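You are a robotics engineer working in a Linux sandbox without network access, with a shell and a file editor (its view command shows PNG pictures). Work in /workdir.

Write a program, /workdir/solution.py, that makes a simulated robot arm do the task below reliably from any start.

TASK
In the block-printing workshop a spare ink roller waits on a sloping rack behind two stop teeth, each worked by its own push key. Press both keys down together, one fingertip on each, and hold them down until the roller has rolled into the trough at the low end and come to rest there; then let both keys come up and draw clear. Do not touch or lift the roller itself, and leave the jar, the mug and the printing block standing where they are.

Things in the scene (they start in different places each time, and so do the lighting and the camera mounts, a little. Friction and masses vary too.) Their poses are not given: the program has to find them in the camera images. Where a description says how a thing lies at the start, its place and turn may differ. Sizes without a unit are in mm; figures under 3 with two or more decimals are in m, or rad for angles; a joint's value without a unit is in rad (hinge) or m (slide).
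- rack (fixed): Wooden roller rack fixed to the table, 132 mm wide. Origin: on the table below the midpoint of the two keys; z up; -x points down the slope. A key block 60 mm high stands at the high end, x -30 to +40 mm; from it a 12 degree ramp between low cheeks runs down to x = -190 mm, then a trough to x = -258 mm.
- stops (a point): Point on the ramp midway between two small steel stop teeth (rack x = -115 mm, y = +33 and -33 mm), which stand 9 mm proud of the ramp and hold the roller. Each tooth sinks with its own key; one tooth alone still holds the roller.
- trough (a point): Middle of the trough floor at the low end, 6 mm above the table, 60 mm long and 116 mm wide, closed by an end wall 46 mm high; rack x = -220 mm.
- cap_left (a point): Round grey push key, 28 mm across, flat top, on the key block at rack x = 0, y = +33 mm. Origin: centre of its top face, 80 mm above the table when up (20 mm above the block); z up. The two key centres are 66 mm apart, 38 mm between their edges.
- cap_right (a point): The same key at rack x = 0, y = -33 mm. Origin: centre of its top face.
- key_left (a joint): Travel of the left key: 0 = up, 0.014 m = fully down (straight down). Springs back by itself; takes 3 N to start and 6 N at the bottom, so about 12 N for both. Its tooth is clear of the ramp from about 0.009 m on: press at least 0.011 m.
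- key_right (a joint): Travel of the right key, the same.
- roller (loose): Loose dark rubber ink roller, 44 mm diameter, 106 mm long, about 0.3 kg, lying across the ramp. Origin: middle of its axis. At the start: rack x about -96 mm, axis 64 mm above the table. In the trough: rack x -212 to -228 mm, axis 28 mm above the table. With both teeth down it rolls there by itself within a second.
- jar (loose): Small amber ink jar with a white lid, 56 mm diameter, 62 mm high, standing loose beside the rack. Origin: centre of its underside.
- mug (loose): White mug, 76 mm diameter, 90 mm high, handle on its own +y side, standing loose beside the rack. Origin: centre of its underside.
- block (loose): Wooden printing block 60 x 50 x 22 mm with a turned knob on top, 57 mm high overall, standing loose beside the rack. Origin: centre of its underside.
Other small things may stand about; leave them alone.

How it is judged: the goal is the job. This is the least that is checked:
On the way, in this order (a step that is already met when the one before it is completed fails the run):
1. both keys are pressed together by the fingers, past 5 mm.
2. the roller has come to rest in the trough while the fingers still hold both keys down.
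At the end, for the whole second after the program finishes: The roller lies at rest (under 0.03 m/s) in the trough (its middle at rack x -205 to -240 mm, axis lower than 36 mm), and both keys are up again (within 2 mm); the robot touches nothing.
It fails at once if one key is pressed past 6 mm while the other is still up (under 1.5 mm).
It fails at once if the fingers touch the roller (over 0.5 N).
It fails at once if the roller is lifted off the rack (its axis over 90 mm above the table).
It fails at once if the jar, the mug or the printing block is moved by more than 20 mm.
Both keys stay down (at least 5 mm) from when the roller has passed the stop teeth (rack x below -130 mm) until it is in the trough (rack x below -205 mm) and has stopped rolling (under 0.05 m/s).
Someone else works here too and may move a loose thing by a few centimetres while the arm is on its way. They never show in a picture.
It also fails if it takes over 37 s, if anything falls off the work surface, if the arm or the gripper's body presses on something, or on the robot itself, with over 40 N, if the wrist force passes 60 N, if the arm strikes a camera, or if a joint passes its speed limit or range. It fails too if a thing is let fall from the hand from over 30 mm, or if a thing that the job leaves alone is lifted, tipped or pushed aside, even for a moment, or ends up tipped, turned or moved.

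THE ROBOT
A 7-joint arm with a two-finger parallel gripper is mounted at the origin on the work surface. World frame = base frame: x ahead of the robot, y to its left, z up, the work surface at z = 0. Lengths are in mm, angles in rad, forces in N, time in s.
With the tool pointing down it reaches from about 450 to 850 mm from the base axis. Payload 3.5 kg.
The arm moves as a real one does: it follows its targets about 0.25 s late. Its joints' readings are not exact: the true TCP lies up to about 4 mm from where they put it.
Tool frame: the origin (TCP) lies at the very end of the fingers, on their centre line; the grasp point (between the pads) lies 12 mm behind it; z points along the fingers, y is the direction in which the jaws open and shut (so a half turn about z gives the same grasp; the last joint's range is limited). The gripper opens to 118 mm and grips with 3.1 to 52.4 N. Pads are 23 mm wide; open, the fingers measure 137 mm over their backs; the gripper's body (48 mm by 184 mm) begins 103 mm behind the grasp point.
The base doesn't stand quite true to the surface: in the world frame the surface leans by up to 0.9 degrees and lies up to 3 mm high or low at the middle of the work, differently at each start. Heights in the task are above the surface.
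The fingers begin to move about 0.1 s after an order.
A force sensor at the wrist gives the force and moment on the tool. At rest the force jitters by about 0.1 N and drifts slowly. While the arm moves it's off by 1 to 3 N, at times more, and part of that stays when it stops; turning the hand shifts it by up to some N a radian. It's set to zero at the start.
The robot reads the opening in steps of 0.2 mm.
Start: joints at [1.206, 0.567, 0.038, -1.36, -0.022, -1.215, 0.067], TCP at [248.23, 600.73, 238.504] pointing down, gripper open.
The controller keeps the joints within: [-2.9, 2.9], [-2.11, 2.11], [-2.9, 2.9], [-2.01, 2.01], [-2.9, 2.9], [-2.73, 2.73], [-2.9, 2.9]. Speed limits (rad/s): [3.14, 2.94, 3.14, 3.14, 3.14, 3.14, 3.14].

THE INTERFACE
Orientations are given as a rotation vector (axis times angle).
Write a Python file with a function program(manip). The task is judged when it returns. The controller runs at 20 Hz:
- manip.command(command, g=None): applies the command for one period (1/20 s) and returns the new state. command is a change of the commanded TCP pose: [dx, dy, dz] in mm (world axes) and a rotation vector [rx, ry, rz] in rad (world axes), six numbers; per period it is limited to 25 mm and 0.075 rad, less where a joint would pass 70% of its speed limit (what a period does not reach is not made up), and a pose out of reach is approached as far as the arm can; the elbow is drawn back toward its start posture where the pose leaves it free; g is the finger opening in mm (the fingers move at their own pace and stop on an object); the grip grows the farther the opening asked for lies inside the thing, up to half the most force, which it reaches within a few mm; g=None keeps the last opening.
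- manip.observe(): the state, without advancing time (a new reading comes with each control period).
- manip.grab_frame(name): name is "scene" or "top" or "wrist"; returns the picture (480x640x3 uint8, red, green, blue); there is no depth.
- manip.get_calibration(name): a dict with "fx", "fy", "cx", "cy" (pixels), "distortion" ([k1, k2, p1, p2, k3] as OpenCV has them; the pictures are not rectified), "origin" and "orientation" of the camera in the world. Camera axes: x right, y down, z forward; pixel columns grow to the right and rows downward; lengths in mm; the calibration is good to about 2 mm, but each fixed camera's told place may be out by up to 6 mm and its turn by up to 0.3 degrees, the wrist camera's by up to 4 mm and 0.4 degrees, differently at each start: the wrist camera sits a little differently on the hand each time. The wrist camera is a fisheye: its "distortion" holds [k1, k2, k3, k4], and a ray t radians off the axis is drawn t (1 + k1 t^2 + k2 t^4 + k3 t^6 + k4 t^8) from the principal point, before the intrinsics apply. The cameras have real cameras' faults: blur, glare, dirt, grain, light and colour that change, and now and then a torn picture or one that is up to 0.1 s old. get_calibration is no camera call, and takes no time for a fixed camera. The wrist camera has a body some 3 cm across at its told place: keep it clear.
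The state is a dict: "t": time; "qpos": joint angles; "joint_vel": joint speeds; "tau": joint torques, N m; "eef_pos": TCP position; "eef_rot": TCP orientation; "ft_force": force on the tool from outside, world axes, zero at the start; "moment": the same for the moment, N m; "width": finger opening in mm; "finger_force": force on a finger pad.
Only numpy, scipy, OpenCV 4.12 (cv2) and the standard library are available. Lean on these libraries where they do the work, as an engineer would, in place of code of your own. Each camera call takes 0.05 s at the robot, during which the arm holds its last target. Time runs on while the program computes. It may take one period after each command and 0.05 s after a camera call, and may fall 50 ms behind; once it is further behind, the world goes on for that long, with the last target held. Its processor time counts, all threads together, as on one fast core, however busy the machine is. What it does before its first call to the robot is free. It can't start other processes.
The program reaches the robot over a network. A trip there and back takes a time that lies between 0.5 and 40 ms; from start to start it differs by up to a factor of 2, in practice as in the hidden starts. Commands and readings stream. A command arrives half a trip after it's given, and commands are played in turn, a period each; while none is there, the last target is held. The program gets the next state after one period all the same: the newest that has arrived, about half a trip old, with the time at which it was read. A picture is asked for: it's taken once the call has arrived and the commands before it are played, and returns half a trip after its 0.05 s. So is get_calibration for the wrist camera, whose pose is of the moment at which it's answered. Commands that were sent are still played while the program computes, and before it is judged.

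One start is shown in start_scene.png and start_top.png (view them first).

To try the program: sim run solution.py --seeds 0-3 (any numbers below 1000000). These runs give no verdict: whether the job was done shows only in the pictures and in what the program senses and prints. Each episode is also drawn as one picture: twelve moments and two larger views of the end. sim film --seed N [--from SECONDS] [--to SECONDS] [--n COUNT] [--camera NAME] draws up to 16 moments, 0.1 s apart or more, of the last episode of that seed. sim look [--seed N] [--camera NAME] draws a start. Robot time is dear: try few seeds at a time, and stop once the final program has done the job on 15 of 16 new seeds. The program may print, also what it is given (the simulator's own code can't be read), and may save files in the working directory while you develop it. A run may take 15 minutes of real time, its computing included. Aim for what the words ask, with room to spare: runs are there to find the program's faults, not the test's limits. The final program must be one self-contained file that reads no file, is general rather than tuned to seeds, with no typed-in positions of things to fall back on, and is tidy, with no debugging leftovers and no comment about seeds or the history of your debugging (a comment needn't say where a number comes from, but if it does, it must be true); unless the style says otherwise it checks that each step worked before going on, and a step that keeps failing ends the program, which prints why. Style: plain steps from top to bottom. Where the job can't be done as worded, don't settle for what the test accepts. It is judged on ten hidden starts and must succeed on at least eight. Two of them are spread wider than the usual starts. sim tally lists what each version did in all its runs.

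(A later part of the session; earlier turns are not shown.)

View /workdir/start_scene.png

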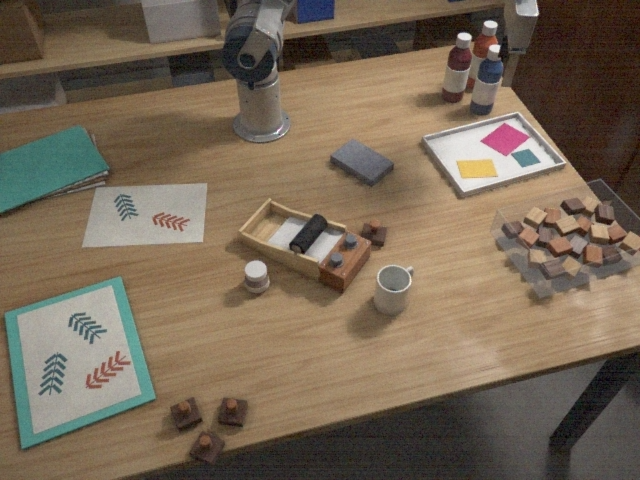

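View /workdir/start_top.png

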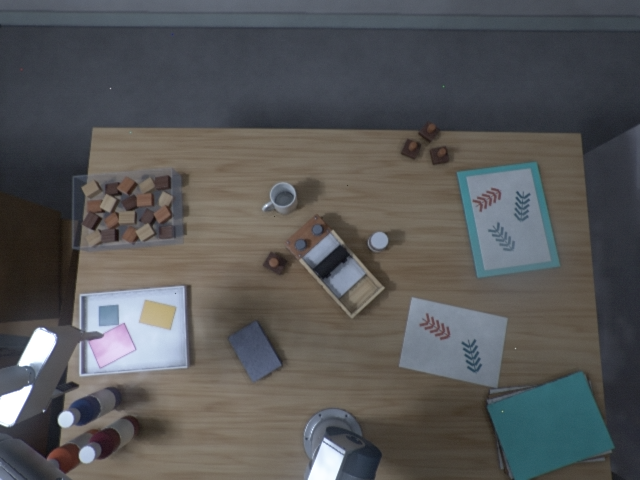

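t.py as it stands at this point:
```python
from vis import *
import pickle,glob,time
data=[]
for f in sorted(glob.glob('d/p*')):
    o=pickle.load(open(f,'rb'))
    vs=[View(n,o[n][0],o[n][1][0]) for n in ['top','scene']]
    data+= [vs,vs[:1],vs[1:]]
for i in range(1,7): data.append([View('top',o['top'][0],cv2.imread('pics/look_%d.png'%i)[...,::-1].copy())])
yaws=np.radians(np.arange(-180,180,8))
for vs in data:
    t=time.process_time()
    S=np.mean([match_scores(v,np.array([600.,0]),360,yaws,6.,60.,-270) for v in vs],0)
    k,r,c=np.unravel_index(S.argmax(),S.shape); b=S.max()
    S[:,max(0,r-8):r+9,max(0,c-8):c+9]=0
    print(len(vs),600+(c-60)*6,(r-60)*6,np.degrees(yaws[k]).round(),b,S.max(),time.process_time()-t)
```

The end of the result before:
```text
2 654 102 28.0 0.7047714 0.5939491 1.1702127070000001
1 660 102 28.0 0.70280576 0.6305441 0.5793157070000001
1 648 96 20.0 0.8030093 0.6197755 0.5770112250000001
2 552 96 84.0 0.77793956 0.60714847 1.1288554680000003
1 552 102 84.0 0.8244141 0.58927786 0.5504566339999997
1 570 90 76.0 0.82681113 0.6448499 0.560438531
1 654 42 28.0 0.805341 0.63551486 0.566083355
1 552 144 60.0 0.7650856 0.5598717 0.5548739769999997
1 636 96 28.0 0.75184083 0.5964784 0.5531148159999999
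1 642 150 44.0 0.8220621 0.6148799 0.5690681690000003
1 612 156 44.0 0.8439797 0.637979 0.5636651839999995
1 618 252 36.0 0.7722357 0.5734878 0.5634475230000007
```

```bash
cd /workdir; cat >> t.py <<'E'
    k,r,c=np.unravel_index(S.argmax(),S.shape); print('     2nd',600+(c-60)*6,(r-60)*6,np.degrees(yaws[k]).round())
E
python3 t.py
```

```text
2 654 102 28.0 0.7047714 0.5939491 1.1777502429999998
     2nd 672 48 4.0
1 660 102 28.0 0.70280576 0.6305441 0.5836722190000003
     2nd 678 48 4.0
1 648 96 20.0 0.8030093 0.6197755 0.5798241060000002
     2nd 660 42 -4.0
2 552 96 84.0 0.77793956 0.60714847 1.1582224220000001
     2nd 606 78 60.0
1 552 102 84.0 0.8244141 0.58927786 0.5723600600000003
     2nd 606 78 60.0
1 570 90 76.0 0.82681113 0.6448499 0.5704416590000001
     2nd 516 90 100.0
1 654 42 28.0 0.805341 0.63551486 0.5781368360000005
     2nd 672 -12 4.0
1 552 144 60.0 0.7650856 0.5598717 0.5707180889999997
     2nd 498 156 84.0
1 636 96 28.0 0.75184083 0.5964784 0.5672370759999996
     2nd 654 42 4.0
1 642 150 44.0 0.8220621 0.6148799 0.5677085770000003
     2nd 492 18 -140.0
1 612 156 44.0 0.8439797 0.637979 0.5675272270000011
     2nd 642 102 20.0
1 618 252 36.0 0.7722357 0.5734878 0.5684673769999993
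     2nd 642 198 12.0
```

```bash
cd /workdir; cat > body1.py <<'E'

import pickle,os,time
def down(yaw): return Rotation.from_euler("z", yaw) * Rotation.from_euler("x", np.pi)
LOG=[];PICS=[]
def cmd(manip,c,g=None):
    s=manip.command(c,g); LOG.append(s); return s
def wait(manip,t):
    return [cmd(manip,np.zeros(6)) for _ in range(round(t*20))]
def look(manip,name):
    v=View(name,manip.get_calibration(name),manip.grab_frame(name)); PICS.append((name,v.calibration,v.image,manip.observe())); return v
def move(manip,pos,rot,speed=250,g=None):
    for _ in range(3):
        s=manip.observe()
        d=np.r_[pos-s['eef_pos'],(rot*Rotation.from_rotvec(s['eef_rot']).inv()).as_rotvec()]
        print('move err',s['t'],d.round(3))
        if np.linalg.norm(d[:3])<1 and np.linalg.norm(d[3:])<0.005: return
        n=int(20*max(np.linalg.norm(d[:3])/speed,np.linalg.norm(d[3:])/0.6,0.3))
        for f in np.diff((1-np.cos(np.linspace(0,np.pi,n+1)))/2): cmd(manip,d*f,g)
        wait(manip,.6)
def program(manip):
  try:
    vs=[look(manip,n) for n in ('top','scene')]
    xy,yaw,sc=locate_rack(vs,np.array([600.,0]),360,np.radians(np.arange(-180,180,8)),6.,60.,-270)
    print(xy,np.degrees(yaw),sc)
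    for v in vs:
        print(v.name,locate_rack([v],xy,30,yaw+np.radians(np.arange(-10,11,2)),2.,60.,-270))
    move(manip,to_world([-82,23,190],xy,yaw),down(yaw),g=58)
    w=look(manip,'wrist')
    xy,yaw,sc=locate_rack([w],xy,40,yaw+np.radians(np.arange(-14,15,1)),1.,80.,-60)
    print(xy,np.degrees(yaw),sc)
    move(manip,to_world([0,0,105],xy,yaw),down(yaw),speed=120)
    look(manip,'wrist')
    wait(manip,.3)
    f0=manip.observe()['ft_force'][2]
    for i in range(200):
        s=cmd(manip,[0,0,-.4,0,0,0])
        if s['ft_force'][2]-f0>17 or s['eef_pos'][2]<55: break
    wait(manip,.6)
    for i in range(4):
        for n in ('top','scene','wrist'): look(manip,n)
        wait(manip,.5)
    for i in range(30): cmd(manip,[0,0,1.5,0,0,0])
    move(manip,to_world([0,0,220],xy,yaw),down(yaw),speed=120)
    for n in ('top','scene','wrist'): look(manip,n)
  finally:
    pickle.dump((LOG,PICS),open('d/r%d.pk'%time.time(),'wb'))
E
cat vis.py body1.py > dev1.py; sim run dev1.py --seeds 0; ls d pics
```

```text
seed 0: ran (22.18 s, 2.56 s of it while the program computed)
  peaks (forces smoothed over 0.04 s; joint_speed as a share of its limit): {'wrist_N': 44.72, 'joint_speed': 0.2}
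  printed:
    [654. 102.] 28.0 0.7005943
    top (array([662.,  98.]), np.float64(0.4537856055185257), np.float32(0.68447596))
    scene (array([646., 100.]), np.float64(0.4188790204786391), np.float32(0.7972782))
    move err 1.8667 [ 322.719 -516.746  -48.509    0.      -0.      -0.69 ]
    move err 4.8667 [-0.204 -0.789  0.524 -0.001 -0.    -0.001]
    [652.  93.] 27.0 0.73653436
    move err 5.7083 [ 8.0715e+01  8.9120e+00 -8.5260e+01 -0.0000e+00  0.0000e+00 -1.7000e-02]
    move err 7.2583 [ 0.126 -0.003 -0.409 -0.     0.001 -0.   ]
    move err 17.375 [ 7.12000e-01  1.81000e-01  1.18491e+02  0.00000e+00 -1.00000e-03
     -0.00000e+00]
    move err 18.925 [-0.298 -0.063 -7.407 -0.     0.     0.   ]
    move err 19.825 [-1.880e-01 -1.460e-01 -1.132e+00 -0.000e+00  1.000e-03 -0.000e+00]
seed 0 drawn, picture: /workdir/pics/film_3_0.png
1 run
d:
p0_872.pk
p1_873.pk
r1799213644.pk

pics:
film_3_0.png
look_1.png
look_2.png
look_3.png
look_4.png
look_5.png
look_6.png
```

View /workdir/pics/film_3_0.png

```bash
cd /workdir; cat > a.py <<'E'
import pickle,glob,numpy as np,cv2
np.set_printoptions(precision=3,suppress=True,linewidth=200)
L,P=pickle.load(open(sorted(glob.glob('d/r*'))[-1],'rb'))
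for s in L:
    if 6.9<s['t']<20 and (round(s['t']*20)%2==0 or 9.5<s['t']<13): print('%.2f'%s['t'],s['eef_pos'],s['ft_force'],s['moment'],s['width'],round(s['finger_force'],1))
ims=[P[i][2][...,::-1] for i in [2,3,6,4,5,13,16,17,18]]
cv2.imwrite('m.png',np.vstack([np.hstack(ims[i:i+3]) for i in (0,3,6)]))
E
python3 a.py
```

View /workdir/m.png

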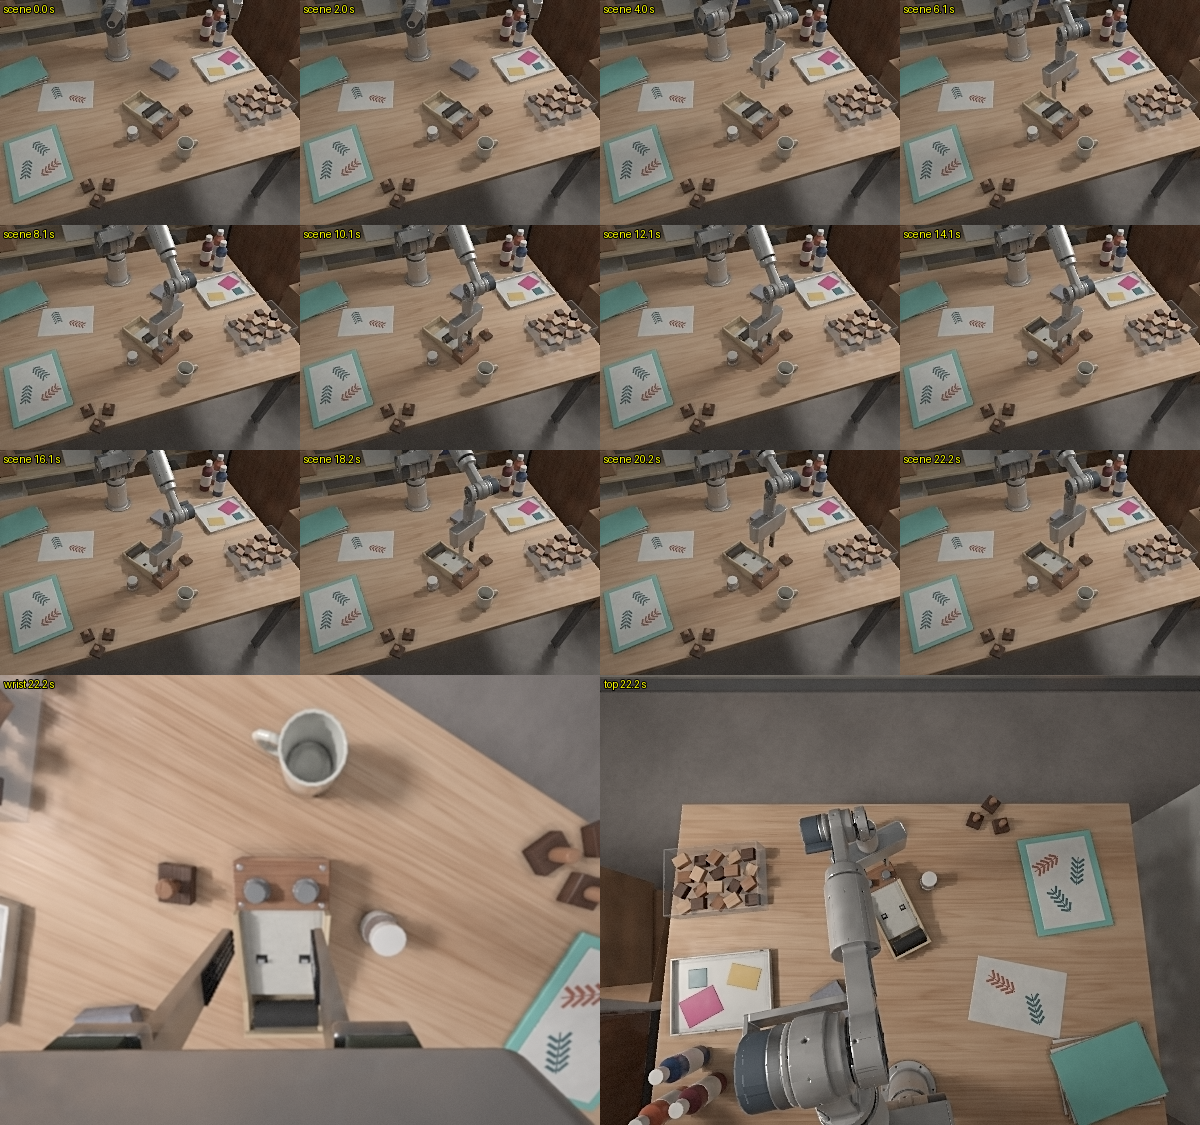

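```text
6.91 [649.296  92.497 106.683] [ 1.732 -0.845  0.448] [-0.028 -0.075 -0.012] 58.032 0.0
7.01 [650.731  92.765 106.125] [ 1.918 -1.343  0.137] [-0.041 -0.066 -0.022] 58.032 0.0
7.11 [651.329  92.921 105.78 ] [ 1.776 -0.949  0.114] [-0.035 -0.065 -0.014] 58.032 0.0
7.21 [651.712  93.006 105.521] [ 1.882 -1.009  0.1  ] [-0.034 -0.065 -0.019] 58.032 0.0
7.42 [652.385  93.103 105.133] [ 1.873 -1.203 -0.09 ] [-0.046 -0.07  -0.024] 58.032 0.0
7.52 [652.635  93.089 104.997] [ 2.258 -1.263 -0.051] [-0.041 -0.068 -0.025] 58.032 0.0
7.62 [652.886  93.144 104.85 ] [ 2.234 -1.13  -0.102] [-0.038 -0.075 -0.02 ] 58.032 0.0
7.72 [653.176  93.214 104.709] [ 2.34  -0.957 -0.121] [-0.034 -0.077 -0.019] 58.032 0.0
7.82 [653.595  93.286 104.547] [ 2.324 -0.867 -0.124] [-0.041 -0.073 -0.021] 58.032 0.0
7.92 [653.349  93.234 103.904] [ 2.182 -0.327  0.416] [-0.03  -0.078 -0.019] 58.032 0.0
8.02 [652.449  93.047 102.885] [ 1.97  -1.463  0.016] [-0.031 -0.063 -0.022] 58.032 0.0
8.12 [652.077  92.969 102.104] [ 2.076 -0.986  0.195] [-0.036 -0.077 -0.021] 58.032 0.0
8.22 [651.902  92.938 101.454] [ 1.948 -1.092  0.259] [-0.038 -0.054 -0.02 ] 58.032 0.0
8.32 [651.805  92.922 100.849] [ 1.997 -1.273  0.311] [-0.043 -0.07  -0.017] 58.032 0.0
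8.42 [651.811  92.935 100.324] [ 1.911 -1.261  0.339] [-0.045 -0.065 -0.027] 58.032 0.0
8.52 [651.85   92.931  99.817] [ 1.986 -1.071  0.109] [-0.038 -0.063 -0.019] 58.032 0.0
8.62 [651.902  92.949  99.335] [ 2.114 -1.633 -0.022] [-0.039 -0.07  -0.017] 58.032 0.0
8.72 [651.979  92.956  98.877] [ 2.157 -1.324  0.37 ] [-0.04  -0.065 -0.021] 58.032 0.0
8.82 [652.068  92.985  98.42 ] [ 2.046 -1.051 -0.233] [-0.029 -0.072 -0.013] 58.032 0.0
8.92 [652.166  93.015  98.   ] [ 1.984 -1.191  0.263] [-0.031 -0.063 -0.015] 58.032 0.0
9.02 [652.087  92.973  96.857] [ 1.884 -1.386  0.364] [-0.048 -0.057 -0.016] 58.032 0.0
9.12 [651.862  92.942  95.326] [ 1.813 -1.579  0.183] [-0.046 -0.066 -0.019] 58.032 0.0
9.22 [651.737  92.912  94.1  ] [ 1.949 -1.632 -0.025] [-0.036 -0.067 -0.015] 58.032 0.0
9.32 [651.691  92.895  93.146] [ 2.184 -1.219  0.108] [-0.034 -0.072 -0.018] 58.032 0.0
9.42 [651.69   92.899  92.304] [ 2.165 -1.271  0.194] [-0.048 -0.065 -0.02 ] 58.032 0.0
9.52 [651.689  92.903  91.482] [ 2.071 -1.251 -0.153] [-0.042 -0.08  -0.02 ] 58.032 0.0
9.57 [651.678  92.908  91.058] [ 2.276 -1.401  0.118] [-0.048 -0.067 -0.026] 58.032 0.0
9.62 [651.675  92.894  90.653] [ 2.482 -1.358  0.238] [-0.048 -0.068 -0.023] 58.032 0.0
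9.67 [651.674  92.901  90.238] [ 2.037 -1.669  0.376] [-0.048 -0.063 -0.014] 58.032 0.0
9.72 [651.661  92.886  89.83 ] [ 1.852 -1.545 -0.126] [-0.048 -0.075 -0.017] 58.032 0.0
9.77 [651.666  92.9    89.429] [ 1.966 -1.281  0.194] [-0.043 -0.063 -0.02 ] 58.032 0.0
9.82 [651.668  92.886  89.026] [ 2.306 -1.372  0.009] [-0.047 -0.078 -0.016] 58.032 0.0
9.87 [651.661  92.899  88.627] [ 2.044 -1.362  0.087] [-0.041 -0.073 -0.02 ] 58.032 0.0
9.92 [651.671  92.9    88.231] [ 2.083 -1.194  0.186] [-0.037 -0.068 -0.014] 58.032 0.0
9.97 [651.676  92.893  87.837] [ 1.604 -1.373 -0.026] [-0.045 -0.068 -0.015] 58.032 0.0
10.02 [651.656  92.9    87.413] [ 1.748 -1.204 -0.052] [-0.044 -0.059 -0.016] 58.032 0.0
10.07 [651.653  92.889  87.015] [ 2.082 -1.105 -0.011] [-0.044 -0.064 -0.014] 58.032 0.0
10.12 [651.659  92.885  86.619] [ 2.465 -1.167  0.039] [-0.036 -0.067 -0.016] 58.032 0.0
10.17 [651.658  92.895  86.212] [ 2.03  -0.794  0.14 ] [-0.036 -0.071 -0.022] 58.032 0.0
10.22 [651.662  92.909  85.814] [ 1.871 -1.165  0.063] [-0.038 -0.075 -0.02 ] 58.032 0.0
10.27 [651.666  92.892  85.417] [ 1.93  -1.338 -0.076] [-0.043 -0.066 -0.02 ] 58.032 0.0
10.32 [651.67  92.9   85.03] [ 2.155 -1.581  0.151] [-0.043 -0.072 -0.012] 58.032 0.0
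10.37 [651.672  92.89   84.625] [ 2.095 -1.561  0.067] [-0.038 -0.067 -0.015] 58.032 0.0
10.42 [651.672  92.897  84.23 ] [ 2.076 -1.101  0.368] [-0.036 -0.076 -0.012] 58.032 0.0
10.47 [651.66  92.9   83.82] [ 2.451 -0.864  0.122] [-0.03  -0.068 -0.022] 58.032 0.0
10.52 [651.656  92.891  83.417] [ 2.126 -1.156  0.114] [-0.033 -0.073 -0.02 ] 58.032 0.0
10.57 [651.661  92.891  83.016] [ 2.065 -1.359  0.16 ] [-0.035 -0.068 -0.017] 58.032 0.0
10.62 [651.652  92.892  82.611] [ 2.263 -1.381  0.236] [-0.035 -0.067 -0.009] 58.032 0.0
10.67 [651.667  92.892  82.216] [ 2.515 -1.446  0.537] [-0.04  -0.073 -0.018] 58.032 0.0
10.72 [651.662  92.899  81.826] [ 2.221 -1.37   0.714] [-0.042 -0.067 -0.017] 58.032 0.0
10.77 [651.68   92.893  81.53 ] [ 1.51  -1.19   3.064] [ 0.06   0.074 -0.014] 58.032 1.3
10.82 [651.693  92.886  81.272] [ 1.389 -1.433  2.994] [ 0.058  0.123 -0.003] 58.032 1.4
10.87 [651.694  92.894  80.987] [ 0.77  -0.959  5.46 ] [ 0.049  0.225 -0.007] 58.032 2.5
10.92 [651.702  92.881  80.696] [ 1.049 -1.027  5.409] [ 0.014  0.265 -0.005] 58.032 2.6
10.97 [651.699  92.886  80.309] [ 0.905 -0.784  5.313] [ 0.011  0.268 -0.011] 58.032 2.6
11.02 [651.69   92.895  79.892] [ 0.974 -1.072  5.524] [ 0.015  0.261 -0.005] 58.032 2.7
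11.07 [651.677  92.899  79.478] [ 0.929 -0.904  5.456] [ 0.012  0.28  -0.012] 58.032 2.8
11.12 [651.695  92.89   79.109] [ 0.345 -1.294  5.604] [ 0.01   0.287 -0.009] 58.032 2.9
11.17 [651.683  92.915  78.71 ] [ 0.133 -0.838  5.723] [ 0.02   0.296 -0.005] 58.032 2.9
11.22 [651.685  92.906  78.341] [ 0.161 -0.71   5.458] [ 0.019  0.313 -0.009] 58.032 3.0
11.27 [651.678  92.898  77.941] [ 0.233 -0.977  6.271] [ 0.017  0.321 -0.01 ] 58.032 3.1
11.32 [651.677  92.914  77.561] [ 0.112 -1.209  6.229] [ 0.027  0.333 -0.01 ] 58.032 3.2
11.37 [651.68   92.902  77.182] [ 0.108 -1.04   6.398] [ 0.028  0.346 -0.009] 58.032 3.2
11.42 [651.686  92.913  76.804] [ 0.284 -1.283  6.231] [ 0.037  0.347 -0.007] 58.032 3.3
11.47 [651.681  92.935  76.416] [ 0.272 -0.969  6.275] [ 0.032  0.352 -0.001] 58.032 3.4
11.52 [651.685  92.926  76.034] [ 0.276 -0.905  6.606] [ 0.04   0.365 -0.008] 58.032 3.4
11.57 [651.682  92.918  75.652] [ 0.238 -0.657  6.974] [ 0.043  0.37  -0.009] 58.032 3.5
11.62 [651.673  92.925  75.257] [ 0.102 -0.903  7.224] [ 0.053  0.38  -0.008] 58.032 3.5
11.67 [651.67   92.945  74.868] [ 0.214 -1.057  7.47 ] [ 0.055  0.393 -0.015] 58.032 3.6
11.72 [651.676  92.938  74.473] [ 0.358 -1.052  7.441] [ 0.056  0.383 -0.015] 58.032 3.6
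11.77 [651.67   92.926  74.09 ] [ 0.262 -1.127  7.495] [ 0.067  0.399 -0.014] 58.032 3.7
11.82 [651.681  92.939  73.706] [ 0.245 -1.028  7.461] [ 0.078  0.406 -0.024] 58.032 3.7
11.87 [651.676  92.951  73.321] [-0.023 -0.98   7.519] [ 0.073  0.414 -0.021] 58.032 3.8
11.92 [651.673  92.941  72.919] [ 0.801 -0.879  7.872] [ 0.082  0.413 -0.025] 58.032 3.8
11.97 [651.666  92.951  72.529] [ 0.46  -0.828  7.114] [ 0.055  0.411 -0.014] 58.032 3.6
12.02 [651.65   92.947  72.092] [ 0.382 -1.137  6.781] [ 0.037  0.393 -0.005] 58.032 3.5
12.07 [651.644  92.97   71.678] [ 0.511 -0.955  7.144] [ 0.048  0.386 -0.007] 58.032 3.6
12.12 [651.649  92.944  71.284] [ 0.437 -0.835  7.723] [ 0.055  0.407 -0.005] 58.032 3.8
12.17 [651.676  92.965  70.962] [ 0.199 -0.661  9.198] [0.096 0.436 0.005] 58.032 4.8
12.22 [651.682  92.961  70.683] [-0.388 -0.651  9.938] [ 0.073  0.546 -0.01 ] 58.032 4.9
12.27 [651.687  92.981  70.373] [-0.695 -0.475  9.931] [ 0.091  0.566 -0.01 ] 58.032 5.0
12.32 [651.684  92.967  70.017] [-0.474 -0.327 10.08 ] [ 0.087  0.575 -0.004] 58.032 5.1
12.37 [651.694  92.984  69.649] [-0.379 -0.377 10.195] [ 0.068  0.512 -0.016] 58.032 5.1
12.42 [651.703  92.963  69.262] [-1.03  -0.173 10.491] [ 0.086  0.598 -0.009] 58.032 5.2
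12.47 [651.729  92.968  68.882] [-0.59  -0.204 10.69 ] [ 0.06   0.514 -0.026] 58.032 5.3
12.52 [651.717  92.971  68.497] [-0.414 -0.19  10.755] [ 0.088  0.583 -0.014] 58.032 5.4
12.57 [651.727  92.974  68.114] [-0.529  0.023 10.982] [ 0.094  0.593 -0.006] 58.032 5.5
12.62 [651.726  92.981  67.744] [-0.625 -0.334 11.473] [ 0.093  0.605 -0.016] 58.032 5.5
12.67 [651.715  92.966  67.567] [-1.881 -0.449 19.136] [0.36  0.996 0.006] 58.032 9.6
12.72 [651.721  92.957  67.548] [-2.037 -0.188 19.804] [0.412 1.08  0.009] 58.032 10.0
12.77 [651.731  92.952  67.566] [-2.296 -0.357 20.201] [0.407 1.155 0.007] 58.032 10.0
12.82 [651.746  92.971  67.559] [-2.655 -0.363 20.476] [0.398 1.24  0.009] 58.032 10.3
12.87 [651.745  92.957  67.542] [-3.025 -0.428 21.103] [0.403 1.319 0.02 ] 58.032 10.5
12.92 [651.76   92.98   67.542] [-3.369 -0.486 21.409] [0.408 1.411 0.016] 58.032 10.7
12.97 [651.751  92.991  67.536] [-3.646 -0.581 21.975] [0.416 1.486 0.022] 58.032 10.9
13.02 [651.771  92.965  67.536] [-3.854 -0.529 22.278] [0.421 1.571 0.017] 58.032 11.1
13.12 [651.769  92.967  67.484] [-4.515 -0.351 26.52 ] [0.571 1.741 0.034] 58.032 13.2
13.22 [651.748  92.968  67.445] [-4.826 -0.419 28.305] [0.636 1.85  0.034] 58.032 14.1
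13.52 [651.801  92.965  67.441] [-6.368 -0.465 30.199] [0.665 2.211 0.05 ] 58.032 15.0
13.62 [651.8    92.96   67.441] [-6.669 -0.558 30.474] [0.664 2.287 0.053] 58.032 15.2
13.72 [651.806  92.973  67.417] [-7.167 -0.646 30.939] [0.669 2.393 0.05 ] 58.032 15.4
13.82 [651.813  92.954  67.419] [-7.47  -0.762 31.53 ] [0.673 2.501 0.058] 58.032 15.7
13.92 [651.823  92.974  67.407] [-8.181 -0.742 32.18 ] [0.689 2.629 0.058] 58.032 16.1
14.12 [651.83   92.952  67.386] [-8.85  -0.942 33.267] [0.702 2.833 0.064] 58.032 16.6
14.22 [651.813  92.969  67.372] [-7.885 -0.609 34.674] [0.803 2.608 0.066] 58.032 17.3
14.32 [651.802  92.96   67.372] [-7.44  -0.39  35.997] [0.86  2.504 0.061] 58.032 17.9
14.42 [651.798  92.963  67.347] [-7.694 -0.336 36.485] [0.871 2.599 0.066] 58.032 18.1
14.52 [651.811  92.972  67.348] [-8.23  -0.497 36.9  ] [0.872 2.703 0.066] 58.032 18.4
14.78 [651.842  92.957  67.34 ] [-9.012 -0.666 38.006] [0.888 2.924 0.072] 58.032 19.0
14.82 [651.823  92.965  67.326] [-9.157 -0.604 38.18 ] [0.884 2.945 0.074] 58.032 19.0
14.88 [651.826  92.959  67.328] [-9.254 -0.668 38.244] [0.886 2.97  0.075] 58.032 19.1
14.93 [651.836  92.958  67.325] [-9.29  -0.722 38.321] [0.891 2.994 0.078] 58.032 19.1
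14.97 [651.844  92.959  67.328] [-9.514 -0.669 38.536] [0.895 3.033 0.07 ] 58.032 19.2
15.03 [651.836  92.956  67.321] [-9.725 -0.768 38.76 ] [0.9   3.068 0.073] 58.032 19.3
15.07 [651.839  92.968  67.323] [-9.849 -0.741 38.988] [0.891 3.112 0.083] 58.032 19.4
15.12 [651.842  92.958  67.318] [-10.088  -0.728  39.196] [0.901 3.15  0.073] 58.032 19.5
15.18 [651.845  92.959  67.315] [-10.206  -0.738  39.509] [0.907 3.197 0.079] 58.032 19.6
15.22 [651.851  92.967  67.315] [-10.42   -0.755  39.766] [0.903 3.237 0.08 ] 58.032 19.7
15.43 [651.852  92.957  67.301] [-10.878  -0.909  40.423] [0.92  3.374 0.092] 58.032 20.1
15.47 [651.863  92.951  67.311] [-11.02   -0.923  40.334] [0.927 3.395 0.086] 58.032 20.2
15.53 [651.865  92.957  67.297] [-11.197  -0.922  40.459] [0.919 3.41  0.088] 58.032 20.2
15.57 [651.863  92.952  67.298] [-11.248  -0.982  40.801] [0.916 3.431 0.088] 58.032 20.3
15.62 [651.871  92.977  67.309] [-11.221  -0.829  40.741] [0.923 3.457 0.086] 58.032 20.3
15.68 [651.873  92.971  67.29 ] [-11.316  -1.003  41.011] [0.926 3.5   0.092] 58.032 20.4
15.72 [651.871  92.967  67.294] [-11.571  -1.     41.138] [0.927 3.527 0.093] 58.032 20.5
15.78 [651.879  92.976  67.298] [-11.736  -0.943  41.187] [0.93  3.568 0.092] 58.032 20.6
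15.82 [651.883  92.966  67.301] [-11.863  -0.982  41.371] [0.932 3.6   0.088] 58.032 20.7
15.88 [651.879  92.967  67.291] [-11.993  -1.03   41.731] [0.934 3.639 0.095] 58.032 20.8
15.93 [651.885  92.961  67.295] [-12.1    -0.968  41.686] [0.938 3.669 0.1  ] 58.032 20.9
15.97 [651.885  92.962  67.279] [-12.354  -0.864  42.009] [0.938 3.703 0.101] 58.032 20.9
16.02 [651.887  92.97   67.289] [-12.343  -1.129  42.25 ] [0.941 3.737 0.102] 58.032 21.0
16.07 [651.892  92.96   67.28 ] [-12.628  -1.054  42.49 ] [0.941 3.783 0.102] 58.032 21.2
16.12 [651.857  92.964  67.296] [-10.585  -0.727  41.425] [0.979 3.344 0.091] 58.032 20.7
16.18 [651.814  92.953  67.284] [-8.862 -0.566 40.746] [1.002 2.903 0.075] 58.032 20.3
16.23 [651.805  92.97   67.439] [-6.328 -0.72  29.761] [0.634 2.201 0.05 ] 58.032 14.9
16.27 [651.771  92.969  67.584] [-4.018 -1.002 17.98 ] [0.216 1.473 0.015] 58.032 8.9
16.32 [651.743  92.986  67.733] [-1.76  -0.969 11.041] [-0.004  0.838 -0.01 ] 58.032 5.5
16.38 [651.705  92.976  68.17 ] [ 0.035 -0.991 10.612] [ 0.077  0.358 -0.005] 58.032 5.4
16.43 [651.672  92.966  68.996] [ 1.717 -0.824 10.311] [ 0.135 -0.041 -0.018] 58.032 5.2
16.48 [651.657  92.947  70.133] [ 3.801 -0.07   9.793] [ 0.178 -0.393 -0.031] 58.032 4.9
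16.52 [651.621  92.923  71.366] [5.209 0.338 9.452] [ 0.199 -0.707 -0.025] 58.032 4.7
16.57 [651.598  92.924  72.617] [6.523 0.056 8.606] [ 0.245 -1.052 -0.035] 58.032 4.4
16.62 [651.605  92.914  73.913] [7.055 0.26  7.684] [ 0.225 -1.127 -0.038] 58.032 4.1
16.68 [651.611  92.913  75.385] [6.926 0.445 7.833] [ 0.222 -1.162 -0.035] 58.032 3.8
16.73 [651.585  92.887  76.808] [7.247 0.66  6.644] [ 0.218 -1.187 -0.036] 58.032 3.5
16.77 [651.593  92.89   78.225] [7.126 0.049 6.388] [ 0.198 -1.234 -0.028] 58.032 3.2
16.82 [651.595  92.885  79.635] [7.993 0.26  6.11 ] [ 0.195 -1.275 -0.038] 58.032 2.9
16.88 [651.596  92.849  81.056] [ 7.852 -0.385  5.532] [ 0.174 -1.258 -0.01 ] 58.032 2.6
16.93 [649.763  92.516  82.056] [ 1.831 -1.604 -0.94 ] [-0.052  0.008 -0.021] 58.032 0.0
16.98 [647.841  92.095  83.272] [ 0.937 -1.407 -0.675] [-0.056  0.005 -0.018] 58.032 0.0
17.02 [647.94   92.075  85.382] [ 1.734 -1.088  0.473] [-0.033 -0.057 -0.015] 58.032 0.0
17.07 [648.846  92.253  88.123] [ 2.742 -1.773  0.518] [-0.028 -0.084 -0.02 ] 58.032 0.0
17.12 [649.687  92.413  90.914] [ 1.87  -0.793  1.285] [-0.042 -0.081 -0.014] 58.032 0.0
17.18 [650.308  92.546  93.523] [ 2.041 -1.036  0.311] [-0.037 -0.071 -0.013] 58.032 0.0
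17.23 [650.708  92.642  95.831] [ 2.329 -1.544 -0.361] [-0.05  -0.076 -0.018] 58.032 0.0
17.27 [650.973  92.725  97.881] [ 2.496 -1.474  0.027] [-0.046 -0.081 -0.018] 58.032 0.0
17.32 [651.145  92.775  99.749] [ 1.676 -1.045 -0.196] [-0.05  -0.069 -0.014] 58.032 0.0
17.38 [651.288  92.819 101.509] [ 2.059 -1.529 -0.7  ] [-0.044 -0.067 -0.016] 58.032 0.0
17.43 [651.362  92.868 103.174] [ 1.753 -1.159 -0.734] [-0.038 -0.068 -0.026] 58.032 0.0
17.48 [651.433  92.907 104.787] [ 2.511 -0.942 -0.789] [-0.056 -0.059 -0.02 ] 58.032 0.0
17.52 [651.497  92.925 106.328] [ 2.088 -0.568 -1.059] [-0.047 -0.065 -0.02 ] 58.032 0.0
17.57 [651.487  92.94  107.894] [ 1.827 -0.645 -1.097] [-0.042 -0.075 -0.017] 58.032 0.0
17.62 [651.392  92.969 109.809] [ 2.211 -0.477 -1.229] [-0.042 -0.064 -0.02 ] 58.032 0.0
17.68 [651.317  92.978 112.457] [ 1.374 -0.368 -0.685] [-0.041 -0.06  -0.014] 58.032 0.0
17.73 [651.299  93.012 116.099] [ 1.155 -1.179 -0.746] [-0.034 -0.068 -0.022] 58.032 0.0
17.77 [651.351  93.073 120.862] [ 1.697 -0.858 -1.082] [-0.043 -0.066 -0.013] 58.032 0.0
17.82 [651.493  93.088 126.759] [ 2.69  -1.189 -0.368] [-0.028 -0.06  -0.019] 58.032 0.0
17.88 [651.739  92.927 133.72 ] [ 2.78  -0.478 -1.079] [-0.046 -0.064 -0.019] 58.032 0.0
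17.93 [651.968  92.955 141.524] [ 2.164 -0.079  0.118] [-0.04  -0.066 -0.016] 58.032 0.0
17.98 [652.196  92.999 149.953] [ 1.249 -0.135  0.438] [-0.046 -0.058 -0.013] 58.032 0.0
18.02 [652.378  93.036 158.774] [ 0.905 -1.341 -0.967] [-0.039 -0.074 -0.021] 58.032 0.0
18.07 [652.537  93.086 167.816] [ 2.052 -0.033  0.049] [-0.033 -0.065 -0.029] 58.032 0.0
18.12 [652.676  93.099 176.879] [ 1.641 -1.367 -0.637] [-0.037 -0.065 -0.022] 58.032 0.0
18.18 [652.799  93.145 185.734] [ 1.57  -1.997 -0.932] [-0.039 -0.068 -0.018] 58.032 0.0
18.23 [652.907  93.165 194.143] [ 1.433 -2.671 -0.056] [-0.044 -0.069 -0.017] 58.032 0.0
18.27 [652.974  93.163 201.874] [ 2.268 -1.541  0.457] [-0.036 -0.08  -0.021] 58.032 0.0
18.32 [653.009  93.169 208.692] [ 2.731 -0.893  1.488] [-0.05  -0.058 -0.024] 58.032 0.0
18.38 [652.999  93.167 214.332] [ 2.858 -0.639  1.665] [-0.031 -0.07  -0.022] 58.032 0.0
18.43 [652.935  93.177 218.639] [ 1.387 -0.806  1.079] [-0.044 -0.067 -0.017] 58.032 0.0
18.48 [652.826  93.15  221.673] [ 2.376 -1.133 -0.145] [-0.039 -0.07  -0.019] 58.032 0.0
18.52 [652.657  93.113 223.633] [ 1.995 -1.387  0.347] [-0.038 -0.074 -0.021] 58.032 0.0
18.57 [652.51   93.08  224.885] [ 1.861 -0.989  0.385] [-0.048 -0.076 -0.016] 58.032 0.0
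18.62 [652.385  93.077 225.646] [ 1.779 -0.639 -0.574] [-0.033 -0.056 -0.011] 58.032 0.0
18.68 [652.317  93.057 226.157] [ 2.222 -1.031 -0.185] [-0.032 -0.075 -0.016] 58.032 0.0
18.73 [652.276  93.044 226.539] [ 1.93  -1.06  -0.239] [-0.042 -0.061 -0.013] 58.032 0.0
18.77 [652.262  93.06  226.817] [ 2.046 -1.14  -0.056] [-0.037 -0.074 -0.019] 58.032 0.0
18.82 [652.273  93.057 227.069] [ 2.02  -0.796 -0.226] [-0.033 -0.062 -0.007] 58.032 0.0
18.88 [652.285  93.078 227.248] [ 2.088 -1.069 -0.293] [-0.046 -0.07  -0.024] 58.032 0.0
18.93 [652.298  93.063 227.407] [ 2.323 -1.319 -0.175] [-0.044 -0.072 -0.021] 58.032 0.0
18.98 [652.303  93.073 227.511] [ 2.094 -1.423 -0.327] [-0.043 -0.071 -0.03 ] 58.032 0.0
19.02 [652.334  93.072 227.598] [ 2.231 -1.442 -0.287] [-0.047 -0.071 -0.021] 58.032 0.0
19.07 [652.338  93.063 227.617] [ 2.313 -1.522 -0.225] [-0.055 -0.068 -0.019] 58.032 0.0
19.12 [652.343  93.075 227.604] [ 2.329 -1.463 -0.131] [-0.041 -0.076 -0.015] 58.032 0.0
19.18 [652.343  93.037 227.617] [ 2.279 -1.231 -0.186] [-0.044 -0.075 -0.016] 58.032 0.0
19.23 [652.343  93.078 227.611] [ 2.348 -1.341 -0.116] [-0.043 -0.074 -0.024] 58.032 0.0
19.27 [652.625  93.106 227.605] [ 1.537 -1.38  -0.319] [-0.046 -0.06  -0.019] 58.032 0.0
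19.32 [653.815  93.346 227.596] [ 2.527 -1.498  0.001] [-0.037 -0.11  -0.02 ] 58.032 0.0
19.38 [654.133  93.449 227.036] [ 1.882 -1.444 -0.593] [-0.045 -0.082 -0.009] 58.032 0.0
19.43 [653.719  93.386 226.191] [ 2.12  -1.071 -0.372] [-0.042 -0.064 -0.015] 58.032 0.0
19.48 [653.304  93.315 225.45 ] [ 1.9   -1.257 -0.215] [-0.035 -0.071 -0.017] 58.032 0.0
19.52 [653.048  93.28  224.901] [ 2.22  -1.396  0.302] [-0.032 -0.064 -0.022] 58.032 0.0
19.57 [652.853  93.253 224.146] [ 2.537 -1.135  0.317] [-0.026 -0.073 -0.017] 58.032 0.0
19.62 [652.671  93.228 223.302] [ 2.276 -0.682  0.149] [-0.03  -0.074 -0.02 ] 58.032 0.0
19.68 [652.495  93.203 222.511] [ 1.976 -0.92  -0.153] [-0.032 -0.061 -0.017] 58.032 0.0
19.73 [652.358  93.165 221.87 ] [ 1.881 -1.119  0.243] [-0.031 -0.071 -0.021] 58.032 0.0
19.77 [652.255  93.176 221.437] [ 2.131 -1.135  0.163] [-0.041 -0.065 -0.017] 58.032 0.0
19.82 [652.188  93.146 221.132] [ 1.96  -1.307 -0.007] [-0.037 -0.065 -0.02 ] 58.032 0.0
19.88 [652.181  92.998 220.967] [ 1.727 -1.411 -0.182] [-0.034 -0.068 -0.017] 58.032 0.0
19.93 [652.185  92.828 220.864] [ 2.171 -1.21   0.3  ] [-0.03  -0.071 -0.025] 58.032 0.0
19.98 [652.163  92.811 220.755] [ 2.143 -1.337  0.19 ] [-0.035 -0.07  -0.018] 58.032 0.0
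```

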